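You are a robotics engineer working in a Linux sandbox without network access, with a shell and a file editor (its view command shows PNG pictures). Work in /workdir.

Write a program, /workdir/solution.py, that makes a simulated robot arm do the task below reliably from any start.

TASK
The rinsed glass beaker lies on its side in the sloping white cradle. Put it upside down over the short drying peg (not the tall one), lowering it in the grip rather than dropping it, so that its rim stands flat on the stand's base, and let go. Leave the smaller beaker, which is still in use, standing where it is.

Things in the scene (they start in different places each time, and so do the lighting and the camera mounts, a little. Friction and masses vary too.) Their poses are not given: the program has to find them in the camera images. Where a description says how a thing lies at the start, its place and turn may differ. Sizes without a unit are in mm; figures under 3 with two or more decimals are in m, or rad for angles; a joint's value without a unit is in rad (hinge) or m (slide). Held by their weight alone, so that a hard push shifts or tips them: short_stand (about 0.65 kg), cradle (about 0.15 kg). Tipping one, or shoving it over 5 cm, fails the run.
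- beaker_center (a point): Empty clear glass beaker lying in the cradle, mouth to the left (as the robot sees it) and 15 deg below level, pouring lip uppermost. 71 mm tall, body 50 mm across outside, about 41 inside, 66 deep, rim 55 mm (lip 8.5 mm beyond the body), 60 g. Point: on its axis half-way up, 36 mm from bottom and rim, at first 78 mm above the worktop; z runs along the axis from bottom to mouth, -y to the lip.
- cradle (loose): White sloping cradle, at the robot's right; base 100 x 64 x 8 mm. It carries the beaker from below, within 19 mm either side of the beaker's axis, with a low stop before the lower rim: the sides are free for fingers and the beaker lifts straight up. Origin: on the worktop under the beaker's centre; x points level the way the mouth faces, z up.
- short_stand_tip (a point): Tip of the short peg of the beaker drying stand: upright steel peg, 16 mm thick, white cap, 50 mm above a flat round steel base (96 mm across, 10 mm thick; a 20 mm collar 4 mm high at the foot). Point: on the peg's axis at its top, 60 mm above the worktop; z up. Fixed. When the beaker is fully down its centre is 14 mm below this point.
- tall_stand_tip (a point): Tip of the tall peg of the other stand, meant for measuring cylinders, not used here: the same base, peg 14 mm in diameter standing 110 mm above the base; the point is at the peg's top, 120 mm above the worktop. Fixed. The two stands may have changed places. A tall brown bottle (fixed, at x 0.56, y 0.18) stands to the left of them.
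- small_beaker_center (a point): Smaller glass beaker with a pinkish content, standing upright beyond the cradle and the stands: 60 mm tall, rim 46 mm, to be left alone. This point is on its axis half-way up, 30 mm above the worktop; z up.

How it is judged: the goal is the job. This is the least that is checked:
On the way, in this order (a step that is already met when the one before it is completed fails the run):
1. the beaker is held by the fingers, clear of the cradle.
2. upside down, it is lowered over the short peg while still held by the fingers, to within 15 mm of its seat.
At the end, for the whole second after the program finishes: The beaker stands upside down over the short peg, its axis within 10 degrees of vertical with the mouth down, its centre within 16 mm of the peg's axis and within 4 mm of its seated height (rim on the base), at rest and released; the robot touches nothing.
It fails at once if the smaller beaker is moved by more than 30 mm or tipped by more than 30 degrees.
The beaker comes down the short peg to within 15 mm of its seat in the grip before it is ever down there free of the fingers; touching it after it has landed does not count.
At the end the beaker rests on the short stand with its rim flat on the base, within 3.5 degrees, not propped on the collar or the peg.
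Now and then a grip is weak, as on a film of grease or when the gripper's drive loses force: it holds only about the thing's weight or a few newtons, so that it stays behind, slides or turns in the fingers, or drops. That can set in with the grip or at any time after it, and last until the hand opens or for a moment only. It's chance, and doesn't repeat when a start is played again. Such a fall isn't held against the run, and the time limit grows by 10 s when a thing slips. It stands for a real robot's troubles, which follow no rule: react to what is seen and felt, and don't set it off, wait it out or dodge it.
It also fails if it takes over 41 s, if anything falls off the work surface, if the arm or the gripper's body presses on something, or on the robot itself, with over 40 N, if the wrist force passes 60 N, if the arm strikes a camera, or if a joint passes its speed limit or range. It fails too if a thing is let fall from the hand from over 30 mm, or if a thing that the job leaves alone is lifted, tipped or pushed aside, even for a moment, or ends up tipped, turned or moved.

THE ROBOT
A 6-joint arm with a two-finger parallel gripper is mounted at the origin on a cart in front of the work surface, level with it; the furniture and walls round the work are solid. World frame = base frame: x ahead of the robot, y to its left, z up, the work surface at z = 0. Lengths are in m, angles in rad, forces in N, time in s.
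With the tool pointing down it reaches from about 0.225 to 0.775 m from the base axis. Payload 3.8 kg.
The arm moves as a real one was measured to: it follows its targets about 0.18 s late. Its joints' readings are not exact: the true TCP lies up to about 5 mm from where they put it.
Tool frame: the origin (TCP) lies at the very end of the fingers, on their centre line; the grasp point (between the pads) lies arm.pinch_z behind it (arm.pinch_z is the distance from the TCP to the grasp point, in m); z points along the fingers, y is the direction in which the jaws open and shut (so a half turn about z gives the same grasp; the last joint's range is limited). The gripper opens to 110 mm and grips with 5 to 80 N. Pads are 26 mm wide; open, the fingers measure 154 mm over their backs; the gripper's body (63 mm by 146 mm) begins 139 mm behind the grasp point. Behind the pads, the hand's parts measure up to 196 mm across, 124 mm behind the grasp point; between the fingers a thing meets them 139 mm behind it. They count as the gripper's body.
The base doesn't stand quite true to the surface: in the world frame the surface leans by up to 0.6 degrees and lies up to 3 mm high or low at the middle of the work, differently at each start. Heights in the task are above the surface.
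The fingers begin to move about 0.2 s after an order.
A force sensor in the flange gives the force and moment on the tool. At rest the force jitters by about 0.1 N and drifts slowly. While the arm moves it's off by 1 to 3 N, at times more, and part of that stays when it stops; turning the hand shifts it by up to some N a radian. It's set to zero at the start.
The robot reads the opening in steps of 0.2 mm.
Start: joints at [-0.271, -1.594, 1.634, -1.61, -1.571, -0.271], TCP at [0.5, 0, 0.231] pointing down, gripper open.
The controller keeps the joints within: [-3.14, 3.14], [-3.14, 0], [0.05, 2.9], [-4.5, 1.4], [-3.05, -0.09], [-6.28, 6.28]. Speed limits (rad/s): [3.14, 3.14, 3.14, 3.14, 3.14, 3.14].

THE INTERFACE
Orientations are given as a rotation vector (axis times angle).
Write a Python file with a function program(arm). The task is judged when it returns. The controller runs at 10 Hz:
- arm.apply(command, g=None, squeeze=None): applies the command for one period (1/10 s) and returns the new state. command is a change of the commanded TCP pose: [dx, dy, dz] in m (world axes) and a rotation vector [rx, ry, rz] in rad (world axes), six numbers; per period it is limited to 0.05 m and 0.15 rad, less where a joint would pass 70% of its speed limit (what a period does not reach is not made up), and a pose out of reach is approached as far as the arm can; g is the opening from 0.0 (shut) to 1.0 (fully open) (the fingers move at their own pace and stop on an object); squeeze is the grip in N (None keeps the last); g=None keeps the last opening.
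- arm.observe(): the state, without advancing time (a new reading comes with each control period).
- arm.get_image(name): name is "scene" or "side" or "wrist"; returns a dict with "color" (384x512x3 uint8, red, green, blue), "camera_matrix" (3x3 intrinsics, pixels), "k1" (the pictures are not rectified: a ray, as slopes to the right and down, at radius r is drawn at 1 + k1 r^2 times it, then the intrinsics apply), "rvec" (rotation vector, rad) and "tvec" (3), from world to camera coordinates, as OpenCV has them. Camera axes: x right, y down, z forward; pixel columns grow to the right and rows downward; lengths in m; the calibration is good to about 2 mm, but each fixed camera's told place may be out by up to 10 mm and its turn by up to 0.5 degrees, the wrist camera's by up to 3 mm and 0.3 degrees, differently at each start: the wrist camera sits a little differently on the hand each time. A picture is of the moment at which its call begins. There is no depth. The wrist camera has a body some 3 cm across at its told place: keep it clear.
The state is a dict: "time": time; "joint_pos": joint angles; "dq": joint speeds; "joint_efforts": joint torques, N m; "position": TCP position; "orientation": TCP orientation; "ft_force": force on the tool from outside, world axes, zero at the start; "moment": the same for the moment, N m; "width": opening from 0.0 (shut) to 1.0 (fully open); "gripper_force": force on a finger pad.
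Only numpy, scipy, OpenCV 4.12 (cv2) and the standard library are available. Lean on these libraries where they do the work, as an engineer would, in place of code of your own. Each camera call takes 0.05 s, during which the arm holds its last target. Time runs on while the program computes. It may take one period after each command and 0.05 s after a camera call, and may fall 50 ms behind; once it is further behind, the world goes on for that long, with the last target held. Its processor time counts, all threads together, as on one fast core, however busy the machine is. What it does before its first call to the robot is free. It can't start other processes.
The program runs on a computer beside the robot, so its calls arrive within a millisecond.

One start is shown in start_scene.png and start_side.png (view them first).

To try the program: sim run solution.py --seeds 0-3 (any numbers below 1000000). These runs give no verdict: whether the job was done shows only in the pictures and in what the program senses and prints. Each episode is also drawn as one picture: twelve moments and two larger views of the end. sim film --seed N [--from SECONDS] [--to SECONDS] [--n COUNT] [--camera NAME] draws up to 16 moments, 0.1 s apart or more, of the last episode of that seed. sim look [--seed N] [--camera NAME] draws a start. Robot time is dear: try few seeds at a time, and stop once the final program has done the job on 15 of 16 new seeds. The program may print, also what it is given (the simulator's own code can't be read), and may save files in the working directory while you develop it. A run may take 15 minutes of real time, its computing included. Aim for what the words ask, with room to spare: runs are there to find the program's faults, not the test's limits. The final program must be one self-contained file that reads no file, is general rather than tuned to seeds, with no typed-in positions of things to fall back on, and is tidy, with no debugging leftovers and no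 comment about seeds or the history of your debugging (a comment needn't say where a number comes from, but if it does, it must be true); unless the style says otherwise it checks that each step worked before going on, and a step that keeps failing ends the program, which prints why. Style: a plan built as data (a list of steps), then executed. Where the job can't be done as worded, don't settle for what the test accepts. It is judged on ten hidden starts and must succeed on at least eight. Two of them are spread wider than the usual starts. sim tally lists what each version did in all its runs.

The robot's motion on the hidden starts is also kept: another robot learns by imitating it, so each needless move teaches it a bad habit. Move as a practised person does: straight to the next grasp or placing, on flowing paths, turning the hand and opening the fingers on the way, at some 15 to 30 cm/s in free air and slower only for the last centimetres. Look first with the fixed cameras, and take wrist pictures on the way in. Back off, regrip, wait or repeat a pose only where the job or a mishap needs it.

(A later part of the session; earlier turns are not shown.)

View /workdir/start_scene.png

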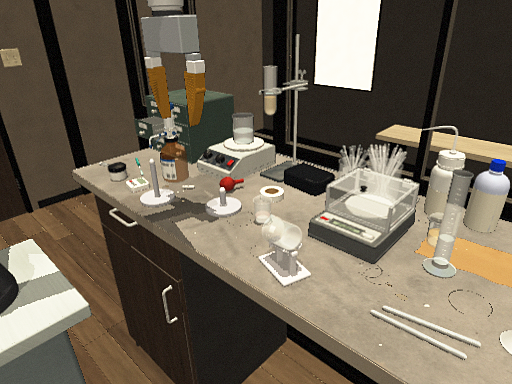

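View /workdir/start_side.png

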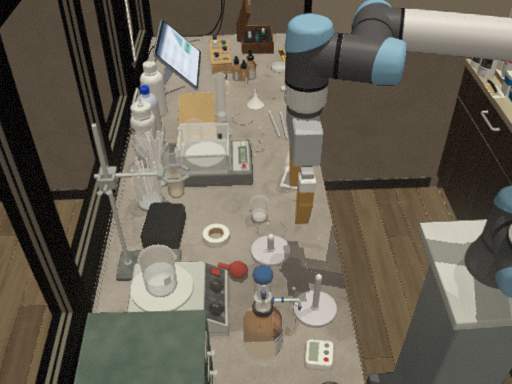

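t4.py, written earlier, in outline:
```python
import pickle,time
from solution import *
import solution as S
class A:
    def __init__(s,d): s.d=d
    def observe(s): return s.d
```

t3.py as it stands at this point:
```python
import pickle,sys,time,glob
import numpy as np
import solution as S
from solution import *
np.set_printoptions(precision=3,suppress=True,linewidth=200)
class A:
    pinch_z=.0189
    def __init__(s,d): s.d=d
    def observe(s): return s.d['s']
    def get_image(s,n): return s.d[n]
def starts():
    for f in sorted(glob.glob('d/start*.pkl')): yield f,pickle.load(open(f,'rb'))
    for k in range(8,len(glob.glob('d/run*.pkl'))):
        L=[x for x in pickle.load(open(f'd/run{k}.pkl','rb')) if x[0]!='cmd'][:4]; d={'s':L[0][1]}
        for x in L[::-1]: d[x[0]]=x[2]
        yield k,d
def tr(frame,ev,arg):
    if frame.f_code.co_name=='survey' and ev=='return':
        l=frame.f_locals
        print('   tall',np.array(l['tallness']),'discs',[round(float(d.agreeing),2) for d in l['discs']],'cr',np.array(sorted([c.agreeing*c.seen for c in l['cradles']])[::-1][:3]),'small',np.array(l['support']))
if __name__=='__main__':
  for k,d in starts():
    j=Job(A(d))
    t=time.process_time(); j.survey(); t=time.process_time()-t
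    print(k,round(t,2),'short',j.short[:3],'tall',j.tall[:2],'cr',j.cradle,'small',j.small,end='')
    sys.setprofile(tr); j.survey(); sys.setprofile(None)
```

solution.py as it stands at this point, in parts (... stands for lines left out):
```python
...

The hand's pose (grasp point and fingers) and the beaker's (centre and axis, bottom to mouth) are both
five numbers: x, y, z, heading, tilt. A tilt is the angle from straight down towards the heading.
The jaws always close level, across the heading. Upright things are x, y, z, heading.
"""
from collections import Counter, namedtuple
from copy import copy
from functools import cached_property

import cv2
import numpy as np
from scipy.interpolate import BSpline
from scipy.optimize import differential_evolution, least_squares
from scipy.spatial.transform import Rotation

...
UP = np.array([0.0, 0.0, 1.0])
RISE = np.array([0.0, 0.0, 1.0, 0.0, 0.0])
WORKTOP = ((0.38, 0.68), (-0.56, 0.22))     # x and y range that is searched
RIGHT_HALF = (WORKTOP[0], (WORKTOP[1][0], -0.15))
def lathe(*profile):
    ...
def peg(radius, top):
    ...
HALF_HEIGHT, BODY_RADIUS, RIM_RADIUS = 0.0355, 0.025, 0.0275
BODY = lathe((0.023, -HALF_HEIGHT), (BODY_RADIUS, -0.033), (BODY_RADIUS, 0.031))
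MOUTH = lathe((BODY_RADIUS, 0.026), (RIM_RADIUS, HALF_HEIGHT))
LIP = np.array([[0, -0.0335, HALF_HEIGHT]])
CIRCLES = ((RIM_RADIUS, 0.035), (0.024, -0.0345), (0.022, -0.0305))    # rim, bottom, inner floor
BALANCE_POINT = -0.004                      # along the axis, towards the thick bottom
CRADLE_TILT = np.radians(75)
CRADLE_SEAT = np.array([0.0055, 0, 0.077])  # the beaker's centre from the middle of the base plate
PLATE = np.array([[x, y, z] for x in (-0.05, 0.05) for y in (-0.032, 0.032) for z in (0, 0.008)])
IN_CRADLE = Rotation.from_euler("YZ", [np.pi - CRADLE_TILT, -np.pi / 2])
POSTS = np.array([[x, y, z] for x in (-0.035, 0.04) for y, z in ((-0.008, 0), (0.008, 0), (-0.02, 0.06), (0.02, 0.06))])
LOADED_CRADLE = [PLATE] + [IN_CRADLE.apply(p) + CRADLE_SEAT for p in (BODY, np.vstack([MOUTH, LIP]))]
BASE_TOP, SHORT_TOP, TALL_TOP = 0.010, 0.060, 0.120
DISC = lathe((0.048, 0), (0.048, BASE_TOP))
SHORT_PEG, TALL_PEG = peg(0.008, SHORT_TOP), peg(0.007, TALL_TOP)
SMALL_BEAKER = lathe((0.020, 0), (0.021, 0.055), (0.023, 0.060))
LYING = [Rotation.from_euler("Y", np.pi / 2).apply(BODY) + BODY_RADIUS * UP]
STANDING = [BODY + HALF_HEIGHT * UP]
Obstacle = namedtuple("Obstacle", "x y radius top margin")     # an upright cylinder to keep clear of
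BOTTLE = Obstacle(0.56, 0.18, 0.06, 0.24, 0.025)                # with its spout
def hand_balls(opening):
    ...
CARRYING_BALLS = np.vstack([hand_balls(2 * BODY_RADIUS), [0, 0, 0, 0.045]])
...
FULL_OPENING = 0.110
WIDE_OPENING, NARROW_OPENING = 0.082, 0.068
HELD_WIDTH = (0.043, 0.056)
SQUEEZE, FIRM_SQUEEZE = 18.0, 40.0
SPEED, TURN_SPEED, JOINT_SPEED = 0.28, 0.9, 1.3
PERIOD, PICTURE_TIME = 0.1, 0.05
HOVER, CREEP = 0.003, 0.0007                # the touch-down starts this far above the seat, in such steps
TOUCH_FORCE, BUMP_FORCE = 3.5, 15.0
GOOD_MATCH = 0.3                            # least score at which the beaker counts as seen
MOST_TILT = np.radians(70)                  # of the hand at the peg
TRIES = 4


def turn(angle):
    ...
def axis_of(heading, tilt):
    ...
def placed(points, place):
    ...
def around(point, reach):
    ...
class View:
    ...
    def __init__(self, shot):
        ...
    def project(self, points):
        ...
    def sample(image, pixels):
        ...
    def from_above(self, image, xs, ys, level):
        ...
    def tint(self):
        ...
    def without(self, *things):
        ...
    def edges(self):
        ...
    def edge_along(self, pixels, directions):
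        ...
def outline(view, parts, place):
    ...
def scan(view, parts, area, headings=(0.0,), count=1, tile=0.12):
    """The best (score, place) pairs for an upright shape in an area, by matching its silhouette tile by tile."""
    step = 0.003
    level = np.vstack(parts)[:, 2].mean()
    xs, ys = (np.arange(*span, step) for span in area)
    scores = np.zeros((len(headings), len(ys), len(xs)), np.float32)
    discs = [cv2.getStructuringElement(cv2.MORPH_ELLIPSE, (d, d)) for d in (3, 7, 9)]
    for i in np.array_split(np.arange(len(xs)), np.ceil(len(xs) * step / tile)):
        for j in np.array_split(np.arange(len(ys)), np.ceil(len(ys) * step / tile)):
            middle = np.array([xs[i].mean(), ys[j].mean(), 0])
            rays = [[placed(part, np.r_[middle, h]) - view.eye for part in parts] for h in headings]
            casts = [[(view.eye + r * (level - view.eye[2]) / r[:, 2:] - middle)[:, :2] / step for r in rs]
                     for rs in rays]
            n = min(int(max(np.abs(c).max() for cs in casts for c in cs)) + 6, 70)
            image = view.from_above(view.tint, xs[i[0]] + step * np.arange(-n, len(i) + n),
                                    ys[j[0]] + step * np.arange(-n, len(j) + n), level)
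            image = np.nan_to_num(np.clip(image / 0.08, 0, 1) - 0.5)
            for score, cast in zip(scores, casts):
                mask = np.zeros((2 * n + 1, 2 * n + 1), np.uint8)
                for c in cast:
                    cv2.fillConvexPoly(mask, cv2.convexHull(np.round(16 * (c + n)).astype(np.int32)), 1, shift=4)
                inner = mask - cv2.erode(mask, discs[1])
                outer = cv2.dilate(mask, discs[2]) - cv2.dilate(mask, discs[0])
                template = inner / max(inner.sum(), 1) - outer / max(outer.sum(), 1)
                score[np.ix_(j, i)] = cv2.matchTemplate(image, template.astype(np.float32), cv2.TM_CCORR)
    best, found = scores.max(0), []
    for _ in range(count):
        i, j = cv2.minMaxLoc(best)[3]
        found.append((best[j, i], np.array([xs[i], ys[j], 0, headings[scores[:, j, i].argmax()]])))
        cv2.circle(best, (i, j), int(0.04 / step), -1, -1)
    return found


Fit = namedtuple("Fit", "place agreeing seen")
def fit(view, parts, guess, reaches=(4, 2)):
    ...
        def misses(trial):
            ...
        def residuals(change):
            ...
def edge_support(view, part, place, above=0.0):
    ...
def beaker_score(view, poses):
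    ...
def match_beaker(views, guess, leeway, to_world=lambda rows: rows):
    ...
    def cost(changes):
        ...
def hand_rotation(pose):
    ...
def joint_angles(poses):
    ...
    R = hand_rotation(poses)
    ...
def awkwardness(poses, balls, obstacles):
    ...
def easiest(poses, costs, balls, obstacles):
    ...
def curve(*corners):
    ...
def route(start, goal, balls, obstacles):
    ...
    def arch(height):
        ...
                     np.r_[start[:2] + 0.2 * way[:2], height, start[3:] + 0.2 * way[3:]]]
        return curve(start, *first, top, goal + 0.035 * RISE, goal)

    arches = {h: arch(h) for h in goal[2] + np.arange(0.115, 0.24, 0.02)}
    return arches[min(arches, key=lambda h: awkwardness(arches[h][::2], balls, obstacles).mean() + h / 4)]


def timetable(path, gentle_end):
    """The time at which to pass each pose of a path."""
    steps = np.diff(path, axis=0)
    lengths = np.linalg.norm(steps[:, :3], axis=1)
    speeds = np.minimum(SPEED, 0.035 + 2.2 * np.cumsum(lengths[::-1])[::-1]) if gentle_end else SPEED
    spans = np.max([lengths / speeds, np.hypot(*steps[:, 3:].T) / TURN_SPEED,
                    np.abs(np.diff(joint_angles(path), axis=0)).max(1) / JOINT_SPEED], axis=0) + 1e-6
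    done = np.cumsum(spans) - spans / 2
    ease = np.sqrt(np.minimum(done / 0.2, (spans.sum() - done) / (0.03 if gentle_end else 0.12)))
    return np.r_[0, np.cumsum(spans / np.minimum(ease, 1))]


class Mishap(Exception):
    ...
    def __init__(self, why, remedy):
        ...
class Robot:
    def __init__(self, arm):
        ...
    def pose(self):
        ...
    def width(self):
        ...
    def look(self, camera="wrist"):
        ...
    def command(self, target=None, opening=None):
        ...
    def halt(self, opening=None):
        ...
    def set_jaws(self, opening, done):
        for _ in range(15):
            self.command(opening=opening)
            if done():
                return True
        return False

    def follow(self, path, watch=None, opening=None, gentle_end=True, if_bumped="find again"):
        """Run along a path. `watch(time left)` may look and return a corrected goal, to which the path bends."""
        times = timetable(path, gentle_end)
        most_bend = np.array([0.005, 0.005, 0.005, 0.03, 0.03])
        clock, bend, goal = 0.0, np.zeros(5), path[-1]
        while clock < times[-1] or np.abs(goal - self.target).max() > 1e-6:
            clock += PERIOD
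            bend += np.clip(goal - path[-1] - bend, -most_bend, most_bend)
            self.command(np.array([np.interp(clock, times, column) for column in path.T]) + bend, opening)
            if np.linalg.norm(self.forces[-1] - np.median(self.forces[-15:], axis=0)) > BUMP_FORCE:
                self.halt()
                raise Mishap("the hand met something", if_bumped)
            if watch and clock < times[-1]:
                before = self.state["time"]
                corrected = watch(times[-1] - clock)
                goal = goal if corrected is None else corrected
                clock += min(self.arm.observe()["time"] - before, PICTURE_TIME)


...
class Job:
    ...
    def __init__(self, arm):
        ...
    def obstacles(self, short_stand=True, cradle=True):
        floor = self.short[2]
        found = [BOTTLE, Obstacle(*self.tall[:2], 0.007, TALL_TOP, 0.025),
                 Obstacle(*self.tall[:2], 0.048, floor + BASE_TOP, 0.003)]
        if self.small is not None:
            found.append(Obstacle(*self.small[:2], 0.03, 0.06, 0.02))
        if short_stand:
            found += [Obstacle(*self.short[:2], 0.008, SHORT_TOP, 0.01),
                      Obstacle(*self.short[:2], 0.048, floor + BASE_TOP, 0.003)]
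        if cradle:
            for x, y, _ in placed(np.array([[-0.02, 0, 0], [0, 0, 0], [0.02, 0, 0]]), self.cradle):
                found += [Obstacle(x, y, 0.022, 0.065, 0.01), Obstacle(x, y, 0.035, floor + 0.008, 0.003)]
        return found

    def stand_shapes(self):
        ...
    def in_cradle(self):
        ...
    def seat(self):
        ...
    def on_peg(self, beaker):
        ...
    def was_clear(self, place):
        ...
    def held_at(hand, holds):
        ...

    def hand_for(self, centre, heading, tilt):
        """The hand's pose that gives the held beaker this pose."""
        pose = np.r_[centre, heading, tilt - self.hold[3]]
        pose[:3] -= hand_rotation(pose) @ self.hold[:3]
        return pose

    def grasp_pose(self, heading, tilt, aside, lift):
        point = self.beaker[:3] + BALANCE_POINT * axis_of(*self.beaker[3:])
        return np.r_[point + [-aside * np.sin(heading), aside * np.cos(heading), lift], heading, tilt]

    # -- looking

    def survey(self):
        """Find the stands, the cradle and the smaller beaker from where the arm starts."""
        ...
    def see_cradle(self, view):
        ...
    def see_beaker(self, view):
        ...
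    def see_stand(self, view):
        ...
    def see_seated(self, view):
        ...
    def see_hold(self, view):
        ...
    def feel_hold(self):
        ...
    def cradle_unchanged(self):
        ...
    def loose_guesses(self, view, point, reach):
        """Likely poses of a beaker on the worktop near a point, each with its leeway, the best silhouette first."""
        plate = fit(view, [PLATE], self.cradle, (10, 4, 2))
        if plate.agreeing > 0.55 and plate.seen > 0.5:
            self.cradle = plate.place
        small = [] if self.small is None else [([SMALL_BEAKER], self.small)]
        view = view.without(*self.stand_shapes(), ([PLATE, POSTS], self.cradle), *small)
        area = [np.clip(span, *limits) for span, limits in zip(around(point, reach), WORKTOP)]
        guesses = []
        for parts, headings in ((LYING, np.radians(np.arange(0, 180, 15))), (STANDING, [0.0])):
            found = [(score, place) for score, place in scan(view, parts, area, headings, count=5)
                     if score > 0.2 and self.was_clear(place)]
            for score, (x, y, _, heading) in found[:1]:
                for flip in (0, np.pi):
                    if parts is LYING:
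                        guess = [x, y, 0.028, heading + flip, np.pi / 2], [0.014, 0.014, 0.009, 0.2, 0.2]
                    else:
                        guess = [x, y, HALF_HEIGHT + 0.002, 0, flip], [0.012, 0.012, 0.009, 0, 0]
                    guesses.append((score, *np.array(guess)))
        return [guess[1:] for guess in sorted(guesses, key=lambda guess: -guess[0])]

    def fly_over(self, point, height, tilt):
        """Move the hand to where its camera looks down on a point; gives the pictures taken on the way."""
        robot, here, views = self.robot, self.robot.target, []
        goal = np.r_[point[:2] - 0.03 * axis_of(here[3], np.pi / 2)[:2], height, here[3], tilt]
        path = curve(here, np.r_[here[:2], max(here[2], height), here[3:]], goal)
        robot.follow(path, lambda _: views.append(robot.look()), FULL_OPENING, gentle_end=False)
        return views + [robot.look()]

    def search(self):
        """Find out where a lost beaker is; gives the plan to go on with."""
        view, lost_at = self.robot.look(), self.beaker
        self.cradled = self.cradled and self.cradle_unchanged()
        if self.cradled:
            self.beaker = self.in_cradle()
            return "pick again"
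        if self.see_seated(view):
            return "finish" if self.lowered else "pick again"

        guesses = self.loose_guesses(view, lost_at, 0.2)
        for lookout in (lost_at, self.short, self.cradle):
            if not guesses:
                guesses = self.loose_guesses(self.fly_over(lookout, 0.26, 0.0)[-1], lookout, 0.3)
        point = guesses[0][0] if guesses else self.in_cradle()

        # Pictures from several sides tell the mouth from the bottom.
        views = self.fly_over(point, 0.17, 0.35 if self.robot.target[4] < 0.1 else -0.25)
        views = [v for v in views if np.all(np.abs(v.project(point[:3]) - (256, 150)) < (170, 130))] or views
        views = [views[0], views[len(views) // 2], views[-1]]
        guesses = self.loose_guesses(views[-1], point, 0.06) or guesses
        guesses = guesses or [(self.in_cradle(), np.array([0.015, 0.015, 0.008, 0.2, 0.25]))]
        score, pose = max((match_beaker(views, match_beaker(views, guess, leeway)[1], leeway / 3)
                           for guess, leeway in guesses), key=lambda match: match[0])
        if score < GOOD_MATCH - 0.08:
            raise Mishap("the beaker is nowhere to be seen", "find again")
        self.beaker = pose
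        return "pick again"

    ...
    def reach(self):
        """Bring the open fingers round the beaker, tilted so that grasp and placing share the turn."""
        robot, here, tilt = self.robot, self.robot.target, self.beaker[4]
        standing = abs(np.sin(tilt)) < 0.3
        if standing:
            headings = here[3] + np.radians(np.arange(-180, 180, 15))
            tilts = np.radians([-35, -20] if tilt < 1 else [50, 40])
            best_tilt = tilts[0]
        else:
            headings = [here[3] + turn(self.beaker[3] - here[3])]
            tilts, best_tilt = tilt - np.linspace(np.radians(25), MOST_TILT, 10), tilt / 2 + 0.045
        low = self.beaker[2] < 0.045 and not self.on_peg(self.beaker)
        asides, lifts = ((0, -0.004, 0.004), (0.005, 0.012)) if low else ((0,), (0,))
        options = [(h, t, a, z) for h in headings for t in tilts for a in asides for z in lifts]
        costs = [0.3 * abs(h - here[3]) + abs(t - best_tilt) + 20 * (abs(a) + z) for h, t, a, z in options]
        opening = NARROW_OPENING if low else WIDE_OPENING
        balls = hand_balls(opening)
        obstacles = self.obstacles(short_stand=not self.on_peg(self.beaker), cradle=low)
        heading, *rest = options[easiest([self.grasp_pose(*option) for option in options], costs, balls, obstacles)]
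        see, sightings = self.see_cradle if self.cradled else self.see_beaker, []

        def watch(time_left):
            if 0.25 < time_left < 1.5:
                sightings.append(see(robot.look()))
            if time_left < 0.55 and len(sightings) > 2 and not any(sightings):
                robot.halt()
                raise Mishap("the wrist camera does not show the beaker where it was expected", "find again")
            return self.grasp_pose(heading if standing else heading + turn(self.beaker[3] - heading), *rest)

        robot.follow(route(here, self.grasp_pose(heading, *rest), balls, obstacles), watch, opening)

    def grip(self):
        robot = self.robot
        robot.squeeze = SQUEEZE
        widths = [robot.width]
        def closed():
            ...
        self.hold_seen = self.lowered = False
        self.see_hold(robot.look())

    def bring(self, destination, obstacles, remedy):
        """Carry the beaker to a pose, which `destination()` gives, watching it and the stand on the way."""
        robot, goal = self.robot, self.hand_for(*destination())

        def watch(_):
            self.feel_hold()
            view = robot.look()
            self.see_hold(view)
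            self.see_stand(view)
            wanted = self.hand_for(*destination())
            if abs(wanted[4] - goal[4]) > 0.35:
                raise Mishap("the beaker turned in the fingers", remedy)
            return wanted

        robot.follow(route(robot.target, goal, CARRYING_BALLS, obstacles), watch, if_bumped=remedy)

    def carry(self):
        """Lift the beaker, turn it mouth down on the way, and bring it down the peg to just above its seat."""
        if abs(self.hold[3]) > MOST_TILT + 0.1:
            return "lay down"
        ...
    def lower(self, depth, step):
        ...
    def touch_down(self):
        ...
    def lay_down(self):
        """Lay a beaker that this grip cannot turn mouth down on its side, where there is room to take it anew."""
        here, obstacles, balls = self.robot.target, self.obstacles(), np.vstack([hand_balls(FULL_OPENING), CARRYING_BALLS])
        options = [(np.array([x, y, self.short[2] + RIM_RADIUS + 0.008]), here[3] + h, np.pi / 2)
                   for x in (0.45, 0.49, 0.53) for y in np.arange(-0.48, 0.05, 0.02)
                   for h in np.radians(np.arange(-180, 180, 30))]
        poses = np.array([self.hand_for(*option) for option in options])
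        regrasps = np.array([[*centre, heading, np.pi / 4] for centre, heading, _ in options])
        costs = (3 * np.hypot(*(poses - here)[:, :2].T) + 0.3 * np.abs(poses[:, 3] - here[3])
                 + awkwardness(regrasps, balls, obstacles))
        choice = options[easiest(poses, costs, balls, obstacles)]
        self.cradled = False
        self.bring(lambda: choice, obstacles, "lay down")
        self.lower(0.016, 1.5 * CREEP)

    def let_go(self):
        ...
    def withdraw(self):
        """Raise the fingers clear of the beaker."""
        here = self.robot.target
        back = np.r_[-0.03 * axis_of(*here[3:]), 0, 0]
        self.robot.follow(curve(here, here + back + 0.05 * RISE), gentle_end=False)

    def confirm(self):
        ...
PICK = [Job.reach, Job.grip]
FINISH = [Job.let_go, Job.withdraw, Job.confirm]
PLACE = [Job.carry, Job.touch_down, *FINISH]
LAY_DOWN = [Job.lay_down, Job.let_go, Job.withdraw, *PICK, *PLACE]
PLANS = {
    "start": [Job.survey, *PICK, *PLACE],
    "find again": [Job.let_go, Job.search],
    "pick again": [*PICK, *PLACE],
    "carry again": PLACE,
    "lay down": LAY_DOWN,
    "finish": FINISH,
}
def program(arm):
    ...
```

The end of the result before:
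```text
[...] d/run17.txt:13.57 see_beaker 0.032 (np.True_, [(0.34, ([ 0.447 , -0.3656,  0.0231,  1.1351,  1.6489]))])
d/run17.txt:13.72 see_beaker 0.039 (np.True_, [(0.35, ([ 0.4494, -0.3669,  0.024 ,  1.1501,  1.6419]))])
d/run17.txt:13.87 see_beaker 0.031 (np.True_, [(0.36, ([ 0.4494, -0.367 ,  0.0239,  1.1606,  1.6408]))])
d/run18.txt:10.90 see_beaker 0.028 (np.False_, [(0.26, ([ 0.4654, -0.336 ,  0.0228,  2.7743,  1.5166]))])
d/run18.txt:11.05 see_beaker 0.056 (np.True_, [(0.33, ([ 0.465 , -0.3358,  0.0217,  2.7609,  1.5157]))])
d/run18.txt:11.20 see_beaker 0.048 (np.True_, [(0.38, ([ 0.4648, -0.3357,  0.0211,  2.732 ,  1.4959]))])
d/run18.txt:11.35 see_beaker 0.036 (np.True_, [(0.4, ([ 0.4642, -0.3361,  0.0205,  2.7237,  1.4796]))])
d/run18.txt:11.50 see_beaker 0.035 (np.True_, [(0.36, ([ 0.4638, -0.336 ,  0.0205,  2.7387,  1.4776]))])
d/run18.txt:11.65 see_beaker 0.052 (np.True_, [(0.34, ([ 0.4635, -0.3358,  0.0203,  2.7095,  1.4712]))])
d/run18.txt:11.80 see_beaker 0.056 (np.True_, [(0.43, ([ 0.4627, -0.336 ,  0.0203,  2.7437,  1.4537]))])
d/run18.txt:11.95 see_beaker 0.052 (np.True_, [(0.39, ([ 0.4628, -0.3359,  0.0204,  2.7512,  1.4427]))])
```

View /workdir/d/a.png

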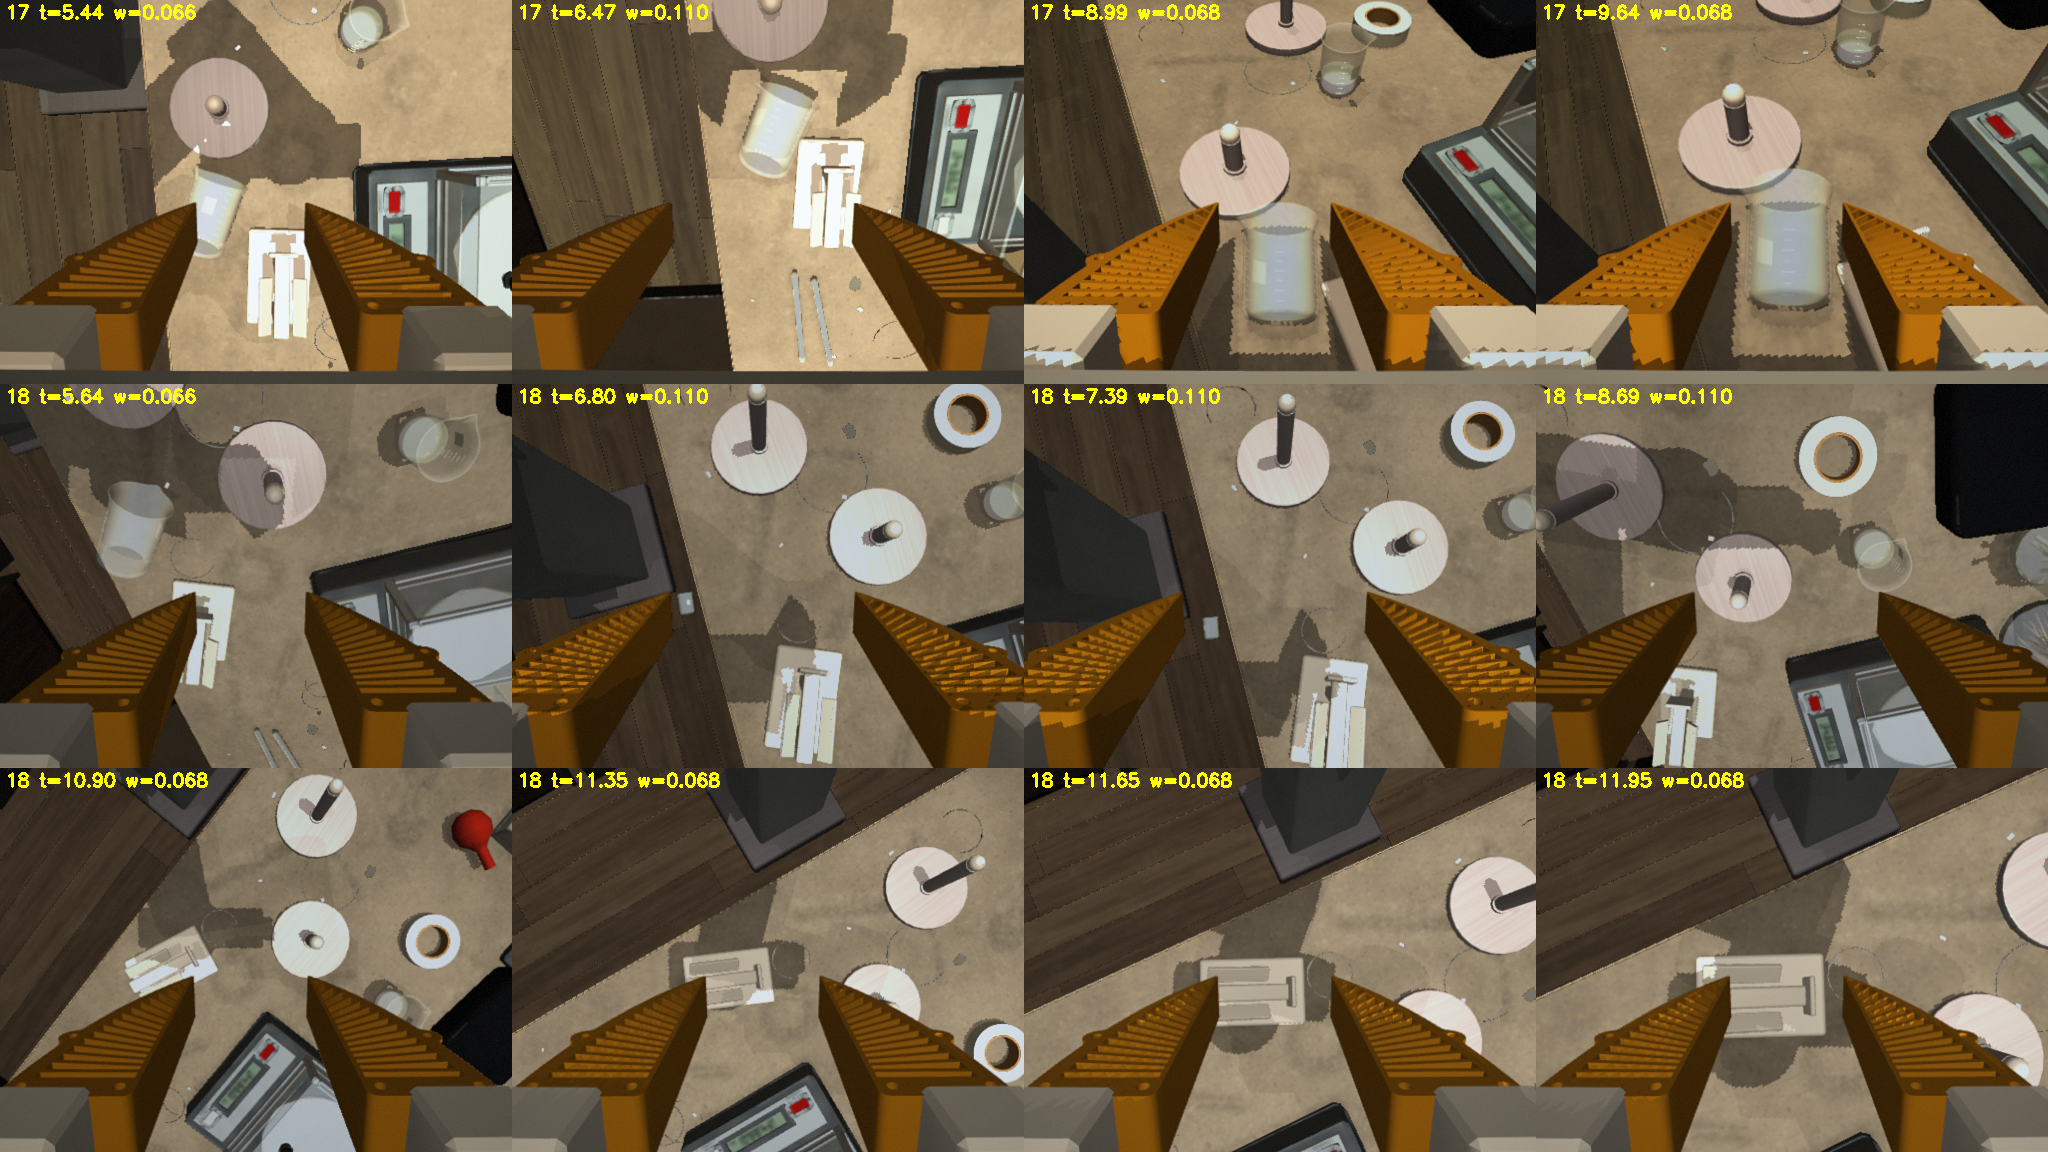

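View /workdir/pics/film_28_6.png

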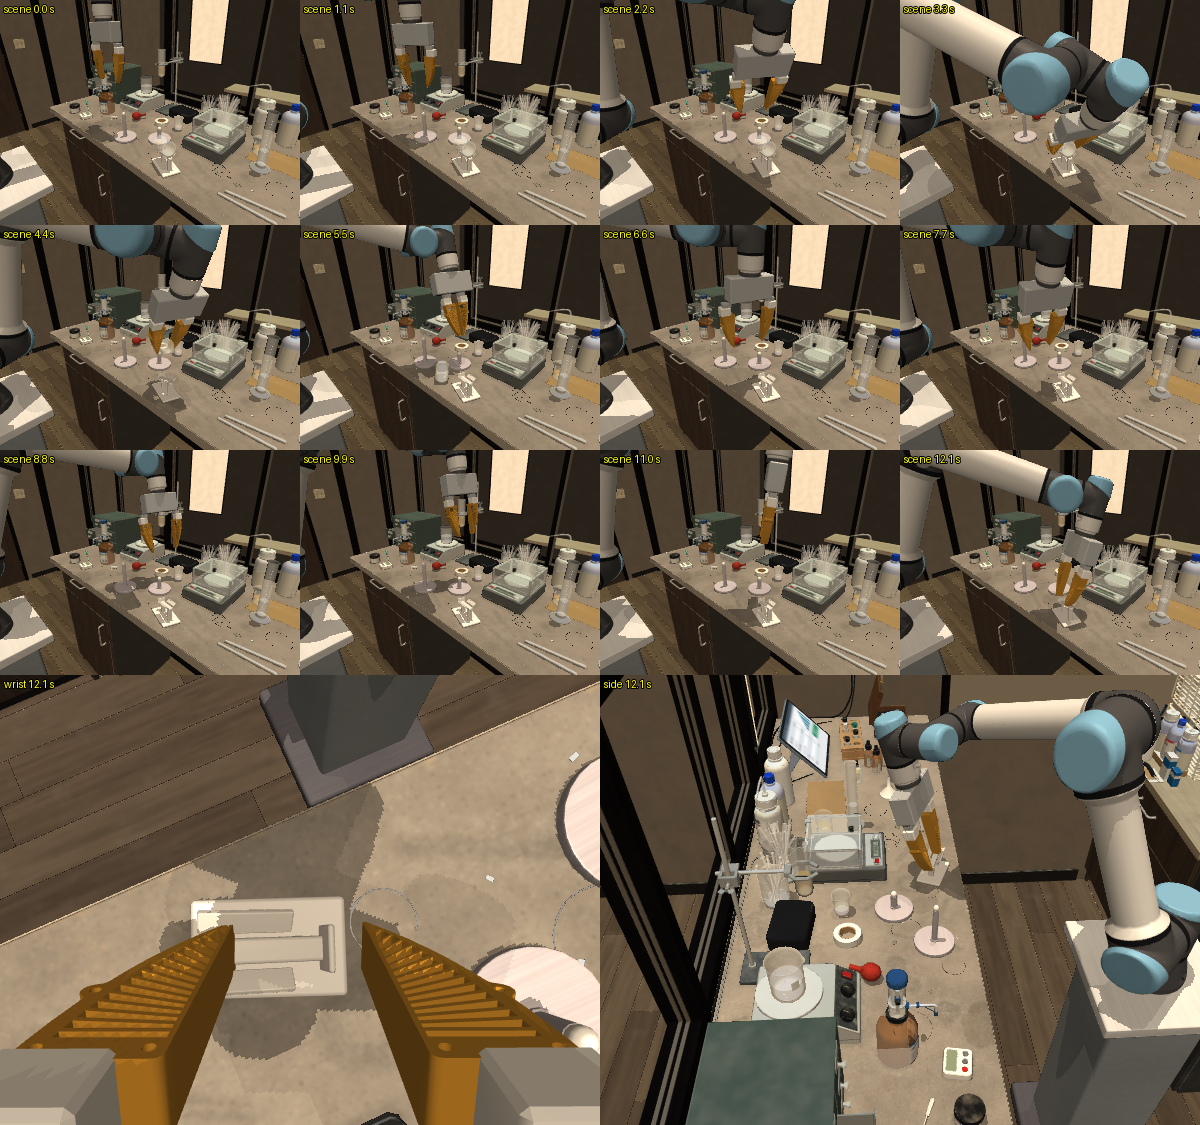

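```bash
cd /workdir; python3 - <<'E'
s=open('solution.py').read()
def rep(a,b):
    global s
    assert s.count(a)==1,a
    s=s.replace(a,b)
rep("np.nan_to_num(np.clip(image / 0.08, 0, 1) - 0.5)","np.nan_to_num(np.clip(image / 0.08, 0, 1))")
rep('''            for x, y, _ in placed(np.array([[-0.02, 0, 0], [0, 0, 0], [0.02, 0, 0]]), self.cradle):
                found += [Obstacle(x, y, 0.022, 0.065, 0.01), Obstacle(x, y, 0.035, floor + 0.008, 0.003)]
''','''            for ahead, radius, top in ((-0.022, 0.021, 0.068), (0.0, 0.02, 0.062), (0.024, 0.014, 0.052)):
                x, y, _ = placed(np.array([ahead, 0, 0]), self.cradle)
                found += [Obstacle(x, y, radius, top, 0.008), Obstacle(x, y, 0.034, floor + 0.008, 0.003)]
''')
rep('''def timetable(path, gentle_end):
    """The time at which to pass each pose of a path."""''','''def timetable(path, slow_end):
    """The time at which to pass each pose of a path. Its last `slow_end` metres are slow; None if it ends in the air."""''')
rep('''    speeds = np.minimum(SPEED, 0.035 + 2.2 * np.cumsum(lengths[::-1])[::-1]) if gentle_end else SPEED
''','''    left = np.cumsum(lengths[::-1])[::-1]
    speeds = SPEED if slow_end is None else np.minimum(SPEED, 0.033 + 2.2 * np.maximum(left - slow_end, 0))
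''')
rep("(0.03 if gentle_end else 0.12)","(0.12 if slow_end is None else 0.03)")
rep("gentle_end=True, if_bumped","slow_end=None, if_bumped")
rep("timetable(path, gentle_end)","timetable(path, slow_end)")
rep("FULL_OPENING, gentle_end=False)","FULL_OPENING)")
rep("0.05 * RISE), gentle_end=False)","0.05 * RISE))")
rep("watch, if_bumped=remedy)","watch, slow_end=0.0, if_bumped=remedy)")
rep("`watch(time left)` may","`watch()` may")
rep("watch(times[-1] - clock)","watch()")
rep("def watch(_):","def watch():")
rep("lambda _: views.append","lambda: views.append")
rep('''        def watch(time_left):
            if 0.25 < time_left < 1.5:
                sightings.append(see(robot.look()))
            if time_left < 0.55 and len(sightings) > 2 and not any(sightings):
''','''        goal = self.grasp_pose(heading, *rest)

        def watch():
            left = np.linalg.norm((robot.target - goal)[:3])
            if 0.02 < left < 0.26:
                sightings.append(see(robot.look()))
            if left < 0.06 and len(sightings) > 2 and not any(sightings):
''')
rep("self.see_beaker, []\n\n","self.see_beaker, []\n")
rep("route(here, self.grasp_pose(heading, *rest), balls, obstacles), watch, opening)","route(here, goal, balls, obstacles), watch, opening, slow_end=0.045 if low else 0.0)")
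rep('''    def grasp_pose(self, heading, tilt, aside, lift):
        point = self.beaker[:3] + BALANCE_POINT * axis_of(*self.beaker[3:])
''','''    def grasp_pose(self, heading, tilt, along, aside, lift):
        point = self.beaker[:3] + (BALANCE_POINT + along) * axis_of(*self.beaker[3:])
''')
rep('''        asides, lifts = ((0, -0.004, 0.004), (0.005, 0.012)) if low else ((0,), (0,))
        options = [(h, t, a, z) for h in headings for t in tilts for a in asides for z in lifts]
        costs = [0.3 * abs(h - here[3]) + abs(t - best_tilt) + 20 * (abs(a) + z) for h, t, a, z in options]
''','''        # On the worktop the fingertips need room, so the grasp may shift along, aside and up.
        shifts = ((0, -0.012, 0.008), (0, -0.004, 0.004), (0.005, 0.012)) if low else ((0,), (0,), (0,))
        options = list(product(headings, tilts, (0,) if standing else shifts[0], *shifts[1:]))
        costs = [0.3 * abs(h - here[3]) + abs(t - best_tilt) + 20 * np.abs(shift).sum() for h, t, *shift in options]
''')
rep("from functools import cached_property","from functools import cached_property\nfrom itertools import product")
rep("score > 0.2 and self.was_clear","score > 0.25 and self.was_clear")
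rep("GOOD_MATCH - 0.08","GOOD_MATCH - 0.05")
rep("TOUCH_FORCE, BUMP_FORCE = 3.5, 15.0","TOUCH_FORCE, BUMP_FORCE = 3.5, 12.0")
open('solution.py','w').write(s)
E
OMP_NUM_THREADS=1 python3 t3.py | cut -c1-230
cat > t11.py <<'E'
from t3 import *
import t4
for k,ts in ((17,(5.49,6.47,9.64,11.4)),(18,(5.69,6.8,7.39,8.69)),(19,(6.25,7.84)),(5,(5.45,7.46)),(6,(5.57,)),(7,(6.03,))):
    L=[x for x in pickle.load(open(f'd/run{k}.pkl','rb')) if x[0]!='cmd'][:4]; d={'s':L[0][1]}
    for x in L[::-1]: d[x[0]]=x[2]
    j=Job(A(d)); j.survey(); F=t4.load(k)
    for f in F:
        if f[3]<3.2 and f[3]>1.5: j.see_cradle(f[0])
    sc=S.scan
    def scan2(*a,**kw):
        r=sc(*a,**kw); print('    ',[(round(float(s),2),p[:2].round(2).tolist(),bool(j.was_clear(p))) for s,p in r[:3]]); return r
    S.scan=scan2
    for t in ts:
        print(k,t); j.loose_guesses(min(F,key=lambda f:abs(f[3]-t))[0],np.array([.48,-.33]),.2)
    S.scan=sc
E
OMP_NUM_THREADS=1 python3 t11.py
cat > t12.py <<'E'
import pickle,sys,numpy as np
for k in sys.argv[1:]:
    L=[x[1] for x in pickle.load(open(f'd/run{k}.pkl','rb')) if x[0]=='cmd']
    t=np.array([s['time'] for s in L]); p=np.array([s['position'] for s in L]); F=np.array([s['ft_force'] for s in L])
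    print(k,' '.join(f'{a:.1f}:{v*100:.0f}' for a,v in zip(t[1:],np.linalg.norm(np.diff(p,axis=0),axis=1)/np.diff(t))))
    print('   zmax carry',p[len(p)//3:,2].max().round(3),'bump',max(np.linalg.norm(F[i]-np.median(F[max(0,i-14):i+1],0)) for i in range(len(F)-16)).round(1))
E
python3 t12.py 8 9 10 11 12 13 14 15
```

```text
d/start0.pkl 0.2 short [0.446 0.103 0.002] tall [ 0.476 -0.126] cr [ 0.524 -0.352  0.001  1.529] small [ 0.573 -0.232 -0.    -0.001]   tall [-0.125  0.363] discs [0.97, 0.95] cr [0.728 0.432 0.321] small [0.239 0.389 0.629 0.262 2
d/start1.pkl 0.19 short [ 0.494 -0.07   0.001] tall [0.469 0.087] cr [ 0.499 -0.27  -0.     1.105] small [ 0.621 -0.228 -0.     0.012]   tall [-0.48   0.453] discs [0.95, 0.94] cr [0.839 0.46  0.365] small [1.471 0.301 0.775 0.257
d/start2.pkl 0.29 short [0.471 0.071 0.001] tall [ 0.53  -0.108] cr [ 0.482 -0.415 -0.001  1.157] small [ 0.602 -0.179 -0.     0.007]   tall [ 0.443 -0.368] discs [0.97, 0.94] cr [0.705 0.422 0.307] small [1.815 0.351 0.789 0.611 
d/start3.pkl 0.33 short [ 0.493 -0.204 -0.001] tall [0.496 0.035] cr [ 0.511 -0.405 -0.001  1.314] small [ 0.599 -0.23  -0.    -0.027]   tall [-0.589  0.407] discs [0.95, 0.94] cr [0.65  0.411 0.329] small [0.823 0.47  0.51  0.281
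d/start4.pkl 0.31 short [ 0.497 -0.002  0.001] tall [ 0.477 -0.262] cr [ 0.455 -0.393  0.     1.105] small [ 0.572 -0.159 -0.    -0.008]   tall [ 0.239 -0.153] discs [0.96, 0.94] cr [0.898 0.284 0.255] small [0.67  0.434 0.483 0.4
d/start5.pkl 0.3 short [ 0.455 -0.264 -0.001] tall [ 0.581 -0.09 ] cr [ 0.506 -0.437 -0.001  1.518] small [ 0.593 -0.2   -0.     0.03 ]   tall [-0.742  0.379] discs [0.96, 0.97] cr [0.627 0.333 0.316] small [0.574 0.491 0.773 0.63
d/start6.pkl 0.23 short [ 0.474 -0.299 -0.   ] tall [0.478 0.013] cr [ 0.5   -0.44  -0.001  1.196] small [ 0.61  -0.188 -0.     0.01 ]   tall [-0.408  0.48 ] discs [0.96, 0.94] cr [0.667 0.342 0.294] small [1.973 0.675 0.949 0.474
d/start7.pkl 0.18 short [ 0.567 -0.226  0.001] tall [ 0.478 -0.108] cr [ 0.455 -0.362  0.     1.189] small [ 0.699 -0.227  0.     0.003]   tall [ 0.444 -0.674] discs [0.97, 0.93] cr [0.707 0.3   0.265] small [1.516 0.668 0.664 1.7
8 0.17 short [ 0.522 -0.108  0.001] tall [0.451 0.095] cr [ 0.508 -0.419  0.     1.439] small [ 0.589 -0.269 -0.     0.004]   tall [ 0.482 -0.34 ] discs [0.97, 0.95] cr [0.807 0.337 0.295] small [1.773 0.374 0.887 0.403 0.794 0.26
9 0.18 short [0.475 0.076 0.001] tall [ 0.547 -0.094] cr [ 0.473 -0.251 -0.     0.734] small [ 0.575 -0.188  0.     0.006]   tall [-0.175  0.471] discs [0.94, 0.87] cr [0.711 0.326 0.312] small [0.045 0.858 0.814 0.348 1.591 0.712
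10 0.27 short [ 0.566 -0.193  0.001] tall [ 0.45  -0.086] cr [ 0.491 -0.368 -0.001  1.16 ] small [ 0.662 -0.241 -0.    -0.001]   tall [-0.585  0.39 ] discs [0.97, 0.95] cr [0.713 0.495 0.378] small [0.554 0.319 0.961 0.246 0.573 1
11 0.31 short [ 0.534 -0.118 -0.   ] tall [ 0.528 -0.265] cr [ 0.451 -0.438 -0.002  1.095] small [ 0.634 -0.238 -0.     0.001]   tall [ 0.335 -0.436] discs [0.96, 0.95] cr [0.782 0.393 0.365] small [1.3   0.37  0.657 0.209 2.349 0
12 0.26 short [ 0.505 -0.022  0.001] tall [ 0.593 -0.209] cr [ 0.5   -0.4   -0.     1.433] small [ 0.452 -0.289 -0.     0.001]   tall [-0.236  0.395] discs [0.94, 0.85] cr [0.658 0.391 0.247] small [1.148 0.442 0.355 0.507 0.564 1
13 0.23 short [ 0.515 -0.209  0.001] tall [ 0.453 -0.098] cr [ 0.519 -0.397 -0.001  1.119] small [ 0.628 -0.248  0.    -0.002]   tall [ 0.119 -0.666] discs [0.97, 0.95] cr [0.786 0.333 0.333] small [0.31  1.509 0.842 0.34  2.002 0
14 0.16 short [0.505 0.029 0.003] tall [ 0.474 -0.205] cr [ 0.522 -0.328  0.     1.048] small [ 0.601 -0.24   0.     0.012]   tall [-0.148  0.677] discs [0.97, 0.95] cr [0.902 0.385 0.29 ] small [0.248 0.417 0.471 1.002 1.456 0.56
15 0.18 short [ 0.496 -0.019  0.001] tall [ 0.502 -0.204] cr [ 0.457 -0.396 -0.002  1.629] small [ 0.609 -0.194 -0.     0.031]   tall [0.557 0.07 ] discs [0.95, 0.94] cr [0.785 0.338 0.323] small [1.703 0.456 0.329 2.353 2.353 0.6
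16 0.17 short [ 0.497 -0.002  0.001] tall [ 0.477 -0.262] cr [ 0.455 -0.393  0.     1.107] small [ 0.573 -0.158 -0.     0.006]   tall [ 0.25  -0.156] discs [0.96, 0.94] cr [0.908 0.284 0.265] small [0.67  1.963 0.542 0.376 1.91  0
17 0.19 short [ 0.455 -0.264 -0.001] tall [ 0.581 -0.09 ] cr [ 0.507 -0.437 -0.001  1.516] small [ 0.592 -0.199 -0.     0.025]   tall [-0.739  0.376] discs [0.96, 0.97] cr [0.619 0.342 0.333] small [0.574 0.546 0.738 0.631 1.866 0
18 0.22 short [ 0.567 -0.226  0.001] tall [ 0.478 -0.108] cr [ 0.455 -0.362  0.     1.19 ] small [ 0.699 -0.227  0.     0.004]   tall [ 0.422 -0.669] discs [0.97, 0.93] cr [0.717 0.3   0.281] small [1.516 0.725 0.647 1.724 0.723 0
19 0.18 short [ 0.474 -0.299 -0.   ] tall [0.478 0.013] cr [ 0.5   -0.44  -0.001  1.196] small [ 0.61  -0.188 -0.     0.02 ]   tall [-0.408  0.48 ] discs [0.96, 0.94] cr [0.667 0.355 0.262] small [1.914 0.629 0.823 0.51  2.515 0.9
17 5.49
     [(0.59, [0.44, -0.36], True), (0.49, [0.62, -0.35], False), (0.48, [0.65, -0.5], True)]
     [(0.49, [0.44, -0.35], True), (0.45, [0.68, -0.41], False), (0.43, [0.65, -0.5], True)]
17 6.47
     [(0.69, [0.45, -0.36], True), (0.57, [0.62, -0.35], False), (0.5, [0.66, -0.45], False)]
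     [(0.63, [0.46, -0.36], True), (0.36, [0.61, -0.35], False), (0.31, [0.64, -0.45], False)]
17 9.64
     [(0.64, [0.45, -0.36], True), (0.59, [0.6, -0.36], False), (0.41, [0.58, -0.39], False)]
     [(0.52, [0.44, -0.38], True), (0.4, [0.58, -0.36], False), (0.29, [0.61, -0.34], False)]
17 11.4
     [(0.79, [0.45, -0.36], True), (0.56, [0.62, -0.46], False), (0.53, [0.65, -0.37], False)]
     [(0.61, [0.45, -0.36], True), (0.46, [0.61, -0.35], False), (0.34, [0.61, -0.44], False)]
18 5.69
     [(0.82, [0.44, -0.23], True), (0.41, [0.62, -0.34], False), (0.37, [0.65, -0.37], False)]
     [(0.68, [0.44, -0.23], True), (0.27, [0.67, -0.35], False), (0.25, [0.61, -0.31], True)]
18 6.8
     [(0.52, [0.68, -0.13], False), (0.34, [0.62, -0.42], False), (0.33, [0.65, -0.32], True)]
     [(0.67, [0.66, -0.14], False), (0.29, [0.6, -0.42], False), (0.25, [0.65, -0.33], True)]
18 7.39
     [(0.53, [0.67, -0.13], False), (0.33, [0.6, -0.4], False), (0.3, [0.64, -0.42], False)]
     [(0.61, [0.66, -0.14], False), (0.28, [0.58, -0.4], True), (0.21, [0.64, -0.44], False)]
18 8.69
     [(0.53, [0.68, -0.13], False), (0.45, [0.61, -0.45], False), (0.44, [0.61, -0.37], False)]
     [(0.4, [0.68, -0.13], False), (0.38, [0.61, -0.36], False), (0.3, [0.61, -0.42], False)]
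19 6.25
     [(0.62, [0.61, -0.35], False), (0.62, [0.41, -0.41], True), (0.52, [0.62, -0.48], False)]
     [(0.77, [0.42, -0.39], True), (0.33, [0.61, -0.36], False), (0.32, [0.4, -0.42], True)]
19 7.84
     [(0.5, [0.43, -0.37], True), (0.5, [0.62, -0.46], False), (0.49, [0.6, -0.36], False)]
     [(0.73, [0.43, -0.38], True), (0.42, [0.6, -0.46], False), (0.4, [0.66, -0.35], False)]
5 5.45
     [(0.7, [0.44, -0.42], True), (0.53, [0.67, -0.52], True), (0.48, [0.62, -0.35], False)]
     [(0.54, [0.45, -0.42], True), (0.47, [0.61, -0.35], False), (0.47, [0.68, -0.51], True)]
5 7.46
     [(0.61, [0.45, -0.42], True), (0.36, [0.57, -0.42], True), (0.35, [0.58, -0.46], True)]
     [(0.46, [0.44, -0.41], True), (0.4, [0.58, -0.45], True), (0.34, [0.61, -0.48], False)]
6 5.57
     [(0.7, [0.44, -0.27], True), (0.46, [0.62, -0.35], False), (0.37, [0.66, -0.36], False)]
     [(0.44, [0.46, -0.24], True), (0.38, [0.43, -0.27], True), (0.27, [0.61, -0.36], False)]
7 6.03
     [(0.59, [0.39, -0.5], True), (0.56, [0.4, -0.46], True), (0.56, [0.62, -0.47], False)]
     [(0.65, [0.4, -0.46], True), (0.47, [0.39, -0.5], True), (0.39, [0.6, -0.36], False)]
8 0.4:4 0.5:8 0.6:11 0.7:15 0.8:17 0.9:18 1.0:18 1.1:18 1.2:19 1.3:19 1.4:19 1.5:20 1.6:21 1.8:19 1.9:22 2.1:25 2.2:24 2.4:23 2.5:23 2.7:19 2.8:14 2.9:12 3.0:9 3.1:6 3.2:3 3.3:1 3.4:0 3.5:0 3.7:0 3.8:4 4.0:12 4.1:20 4.3:21 4.4:19 4.6:19 4.7:19 4.9:19 5.0:19 5.2:19 5.3:19 5.5:21 5.6:18 5.8:16 5.9:12 6.1:8 6.2:5 6.3:3 6.4:2 6.5:1 6.6:1 6.7:1 6.8:1 6.9:0 7.0:0 7.1:0 7.2:0 7.3:0 7.4:0 7.5:3 7.6:8 7.7:14 7.8:19 7.9:17
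   zmax carry 0.151 bump 4.7
9 0.4:4 0.5:8 0.6:12 0.7:16 0.8:18 0.9:19 1.0:19 1.2:17 1.3:18 1.5:19 1.6:21 1.8:21 1.9:22 2.1:18 2.2:13 2.3:11 2.4:9 2.5:6 2.6:3 2.7:1 2.8:0 2.9:0 3.1:0 3.2:4 3.4:11 3.5:17 3.7:15 3.8:12 4.0:11 4.1:11 4.3:12 4.4:12 4.6:12 4.7:13 4.9:13 5.0:14 5.2:13 5.3:13 5.5:14 5.6:14 5.8:14 5.9:14 6.1:17 6.2:17 6.4:14 6.5:10 6.7:7 6.8:4 6.9:2 7.0:1 7.1:1 7.2:1 7.3:0 7.4:0 7.5:0 7.6:0 7.7:0 7.8:3 7.9:8 8.0:14 8.1:19 8.2:17
   zmax carry 0.15 bump 3.0
10 0.4:4 0.5:8 0.6:12 0.7:16 0.8:18 0.9:19 1.0:19 1.1:19 1.2:19 1.3:20 1.5:18 1.6:20 1.8:22 1.9:24 2.1:25 2.2:25 2.4:21 2.5:16 2.7:12 2.8:9 2.9:7 3.0:4 3.1:2 3.2:1 3.3:0 3.4:0 3.6:4 3.7:12 3.9:19 4.0:16 4.2:13 4.3:11 4.5:11 4.6:10 4.8:11 4.9:11 5.1:11 5.2:13 5.4:18 5.5:17 5.7:13 5.8:9 5.9:7 6.0:4 6.1:2 6.2:1 6.3:1 6.4:1 6.5:0 6.6:0 6.7:0 6.8:0 6.9:0 7.0:3 7.1:8 7.2:14 7.3:19 7.4:17
   zmax carry 0.15 bump 6.2
11 0.4:5 0.5:9 0.6:14 0.7:18 0.8:21 0.9:21 1.0:22 1.1:22 1.2:22 1.3:23 1.4:23 1.6:22 1.7:24 1.9:26 2.0:27 2.2:29 2.3:28 2.5:22 2.6:16 2.8:12 2.9:10 3.0:7 3.1:4 3.2:1 3.3:0 3.4:0 3.5:0 3.7:4 3.8:12 4.0:20 4.1:24 4.3:23 4.4:22 4.6:21 4.7:21 4.9:21 5.0:21 5.2:21 5.3:22 5.5:22 5.6:20 5.8:16 5.9:11 6.1:8 6.2:5 6.3:3 6.4:1 6.5:1 6.6:1 6.7:1 6.8:1 6.9:0 7.0:0 7.1:0 7.2:0 7.3:0 7.4:3 7.5:8 7.6:14 7.7:19 7.8:17
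   zmax carry 0.17 bump 6.3
12 0.4:4 0.5:7 0.6:11 0.7:14 0.8:16 0.9:17 1.0:17 1.1:18 1.2:18 1.3:18 1.4:18 1.5:19 1.7:18 1.8:20 2.0:23 2.1:24 2.3:26 2.4:25 2.6:21 2.7:17 2.9:12 3.0:10 3.1:8 3.2:4 3.3:2 3.4:1 3.5:0 3.6:0 3.8:4 3.9:12 4.1:20 4.2:22 4.4:21 4.5:21 4.7:20 4.8:20 5.0:20 5.1:20 5.3:20 5.4:21 5.6:21 5.7:21 5.9:18 6.0:16 6.2:11 6.3:8 6.4:5 6.5:3 6.6:1 6.7:1 6.8:1 6.9:1 7.0:1 7.1:0 7.2:0 7.3:0 7.4:0 7.5:0 7.6:0 7.7:3 7.8:8 7.9:14 8.0:19 8.1:17
   zmax carry 0.153 bump 4.4
13 0.5:5 0.6:9 0.7:13 0.8:17 0.9:20 1.0:20 1.1:21 1.2:21 1.3:22 1.4:22 1.5:20 1.7:23 1.8:25 2.0:26 2.1:27 2.3:26 2.4:21 2.6:15 2.7:10 2.8:8 2.9:7 3.0:3 3.1:1 3.2:0 3.3:0 3.5:0 3.6:4 3.8:11 3.9:19 4.1:15 4.2:12 4.4:10 4.5:10 4.7:10 4.8:9 5.0:10 5.1:10 5.3:10 5.4:12 5.6:17 5.7:16 5.9:13 6.0:9 6.2:6 6.3:3 6.4:1 6.5:1 6.6:1 6.7:1 6.8:1 6.9:1 7.0:0 7.1:0 7.2:0 7.3:0 7.4:0 7.5:0 7.6:3 7.7:8 7.8:14 7.9:19 8.0:17
   zmax carry 0.152 bump 3.8
14 0.5:4 0.6:8 0.7:12 0.8:16 0.9:18 1.0:19 1.1:19 1.2:19 1.3:20 1.4:18 1.6:20 1.7:22 1.9:22 2.0:22 2.2:23 2.3:20 2.5:15 2.6:12 2.7:10 2.8:7 2.9:4 3.0:2 3.1:1 3.2:0 3.3:0 3.5:4 3.6:12 3.8:20 3.9:20 4.1:17 4.2:15 4.4:14 4.5:14 4.7:14 4.8:13 5.0:13 5.1:14 5.3:14 5.4:14 5.6:14 5.7:14 5.9:15 6.0:16 6.2:18 6.3:19 6.5:15 6.6:11 6.8:8 6.9:4 7.0:3 7.1:1 7.2:1 7.3:1 7.4:1 7.5:1 7.6:0 7.7:0 7.8:1 7.9:1 8.0:0 8.1:0 8.2:3 8.3:8 8.4:14 8.5:19 8.6:17
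   zmax carry 0.173 bump 3.8
15 0.5:4 0.6:6 0.7:10 0.8:13 0.9:14 1.0:15 1.1:15 1.2:16 1.3:16 1.4:16 1.5:16 1.6:17 1.7:17 1.8:18 1.9:17 2.1:19 2.2:24 2.4:25 2.5:26 2.7:25 2.8:21 3.0:16 3.1:12 3.2:9 3.3:7 3.4:3 3.5:1 3.6:0 3.7:0 3.9:0 4.0:4 4.2:12 4.3:20 4.5:24 4.6:25 4.8:23 4.9:22 5.1:22 5.2:22 5.4:22 5.5:21 5.7:22 5.8:22 6.0:21 6.1:20 6.3:16 6.4:12 6.6:8 6.7:5 6.8:3 6.9:1 7.0:1 7.1:1 7.2:1 7.3:1 7.4:1 7.5:1 7.6:1 7.7:0 7.8:0 7.9:0 8.0:0 8.1:0 8.2:0 8.3:3 8.4:8 8.5:14 8.6:19 8.7:17
   zmax carry 0.173 bump 4.8
```

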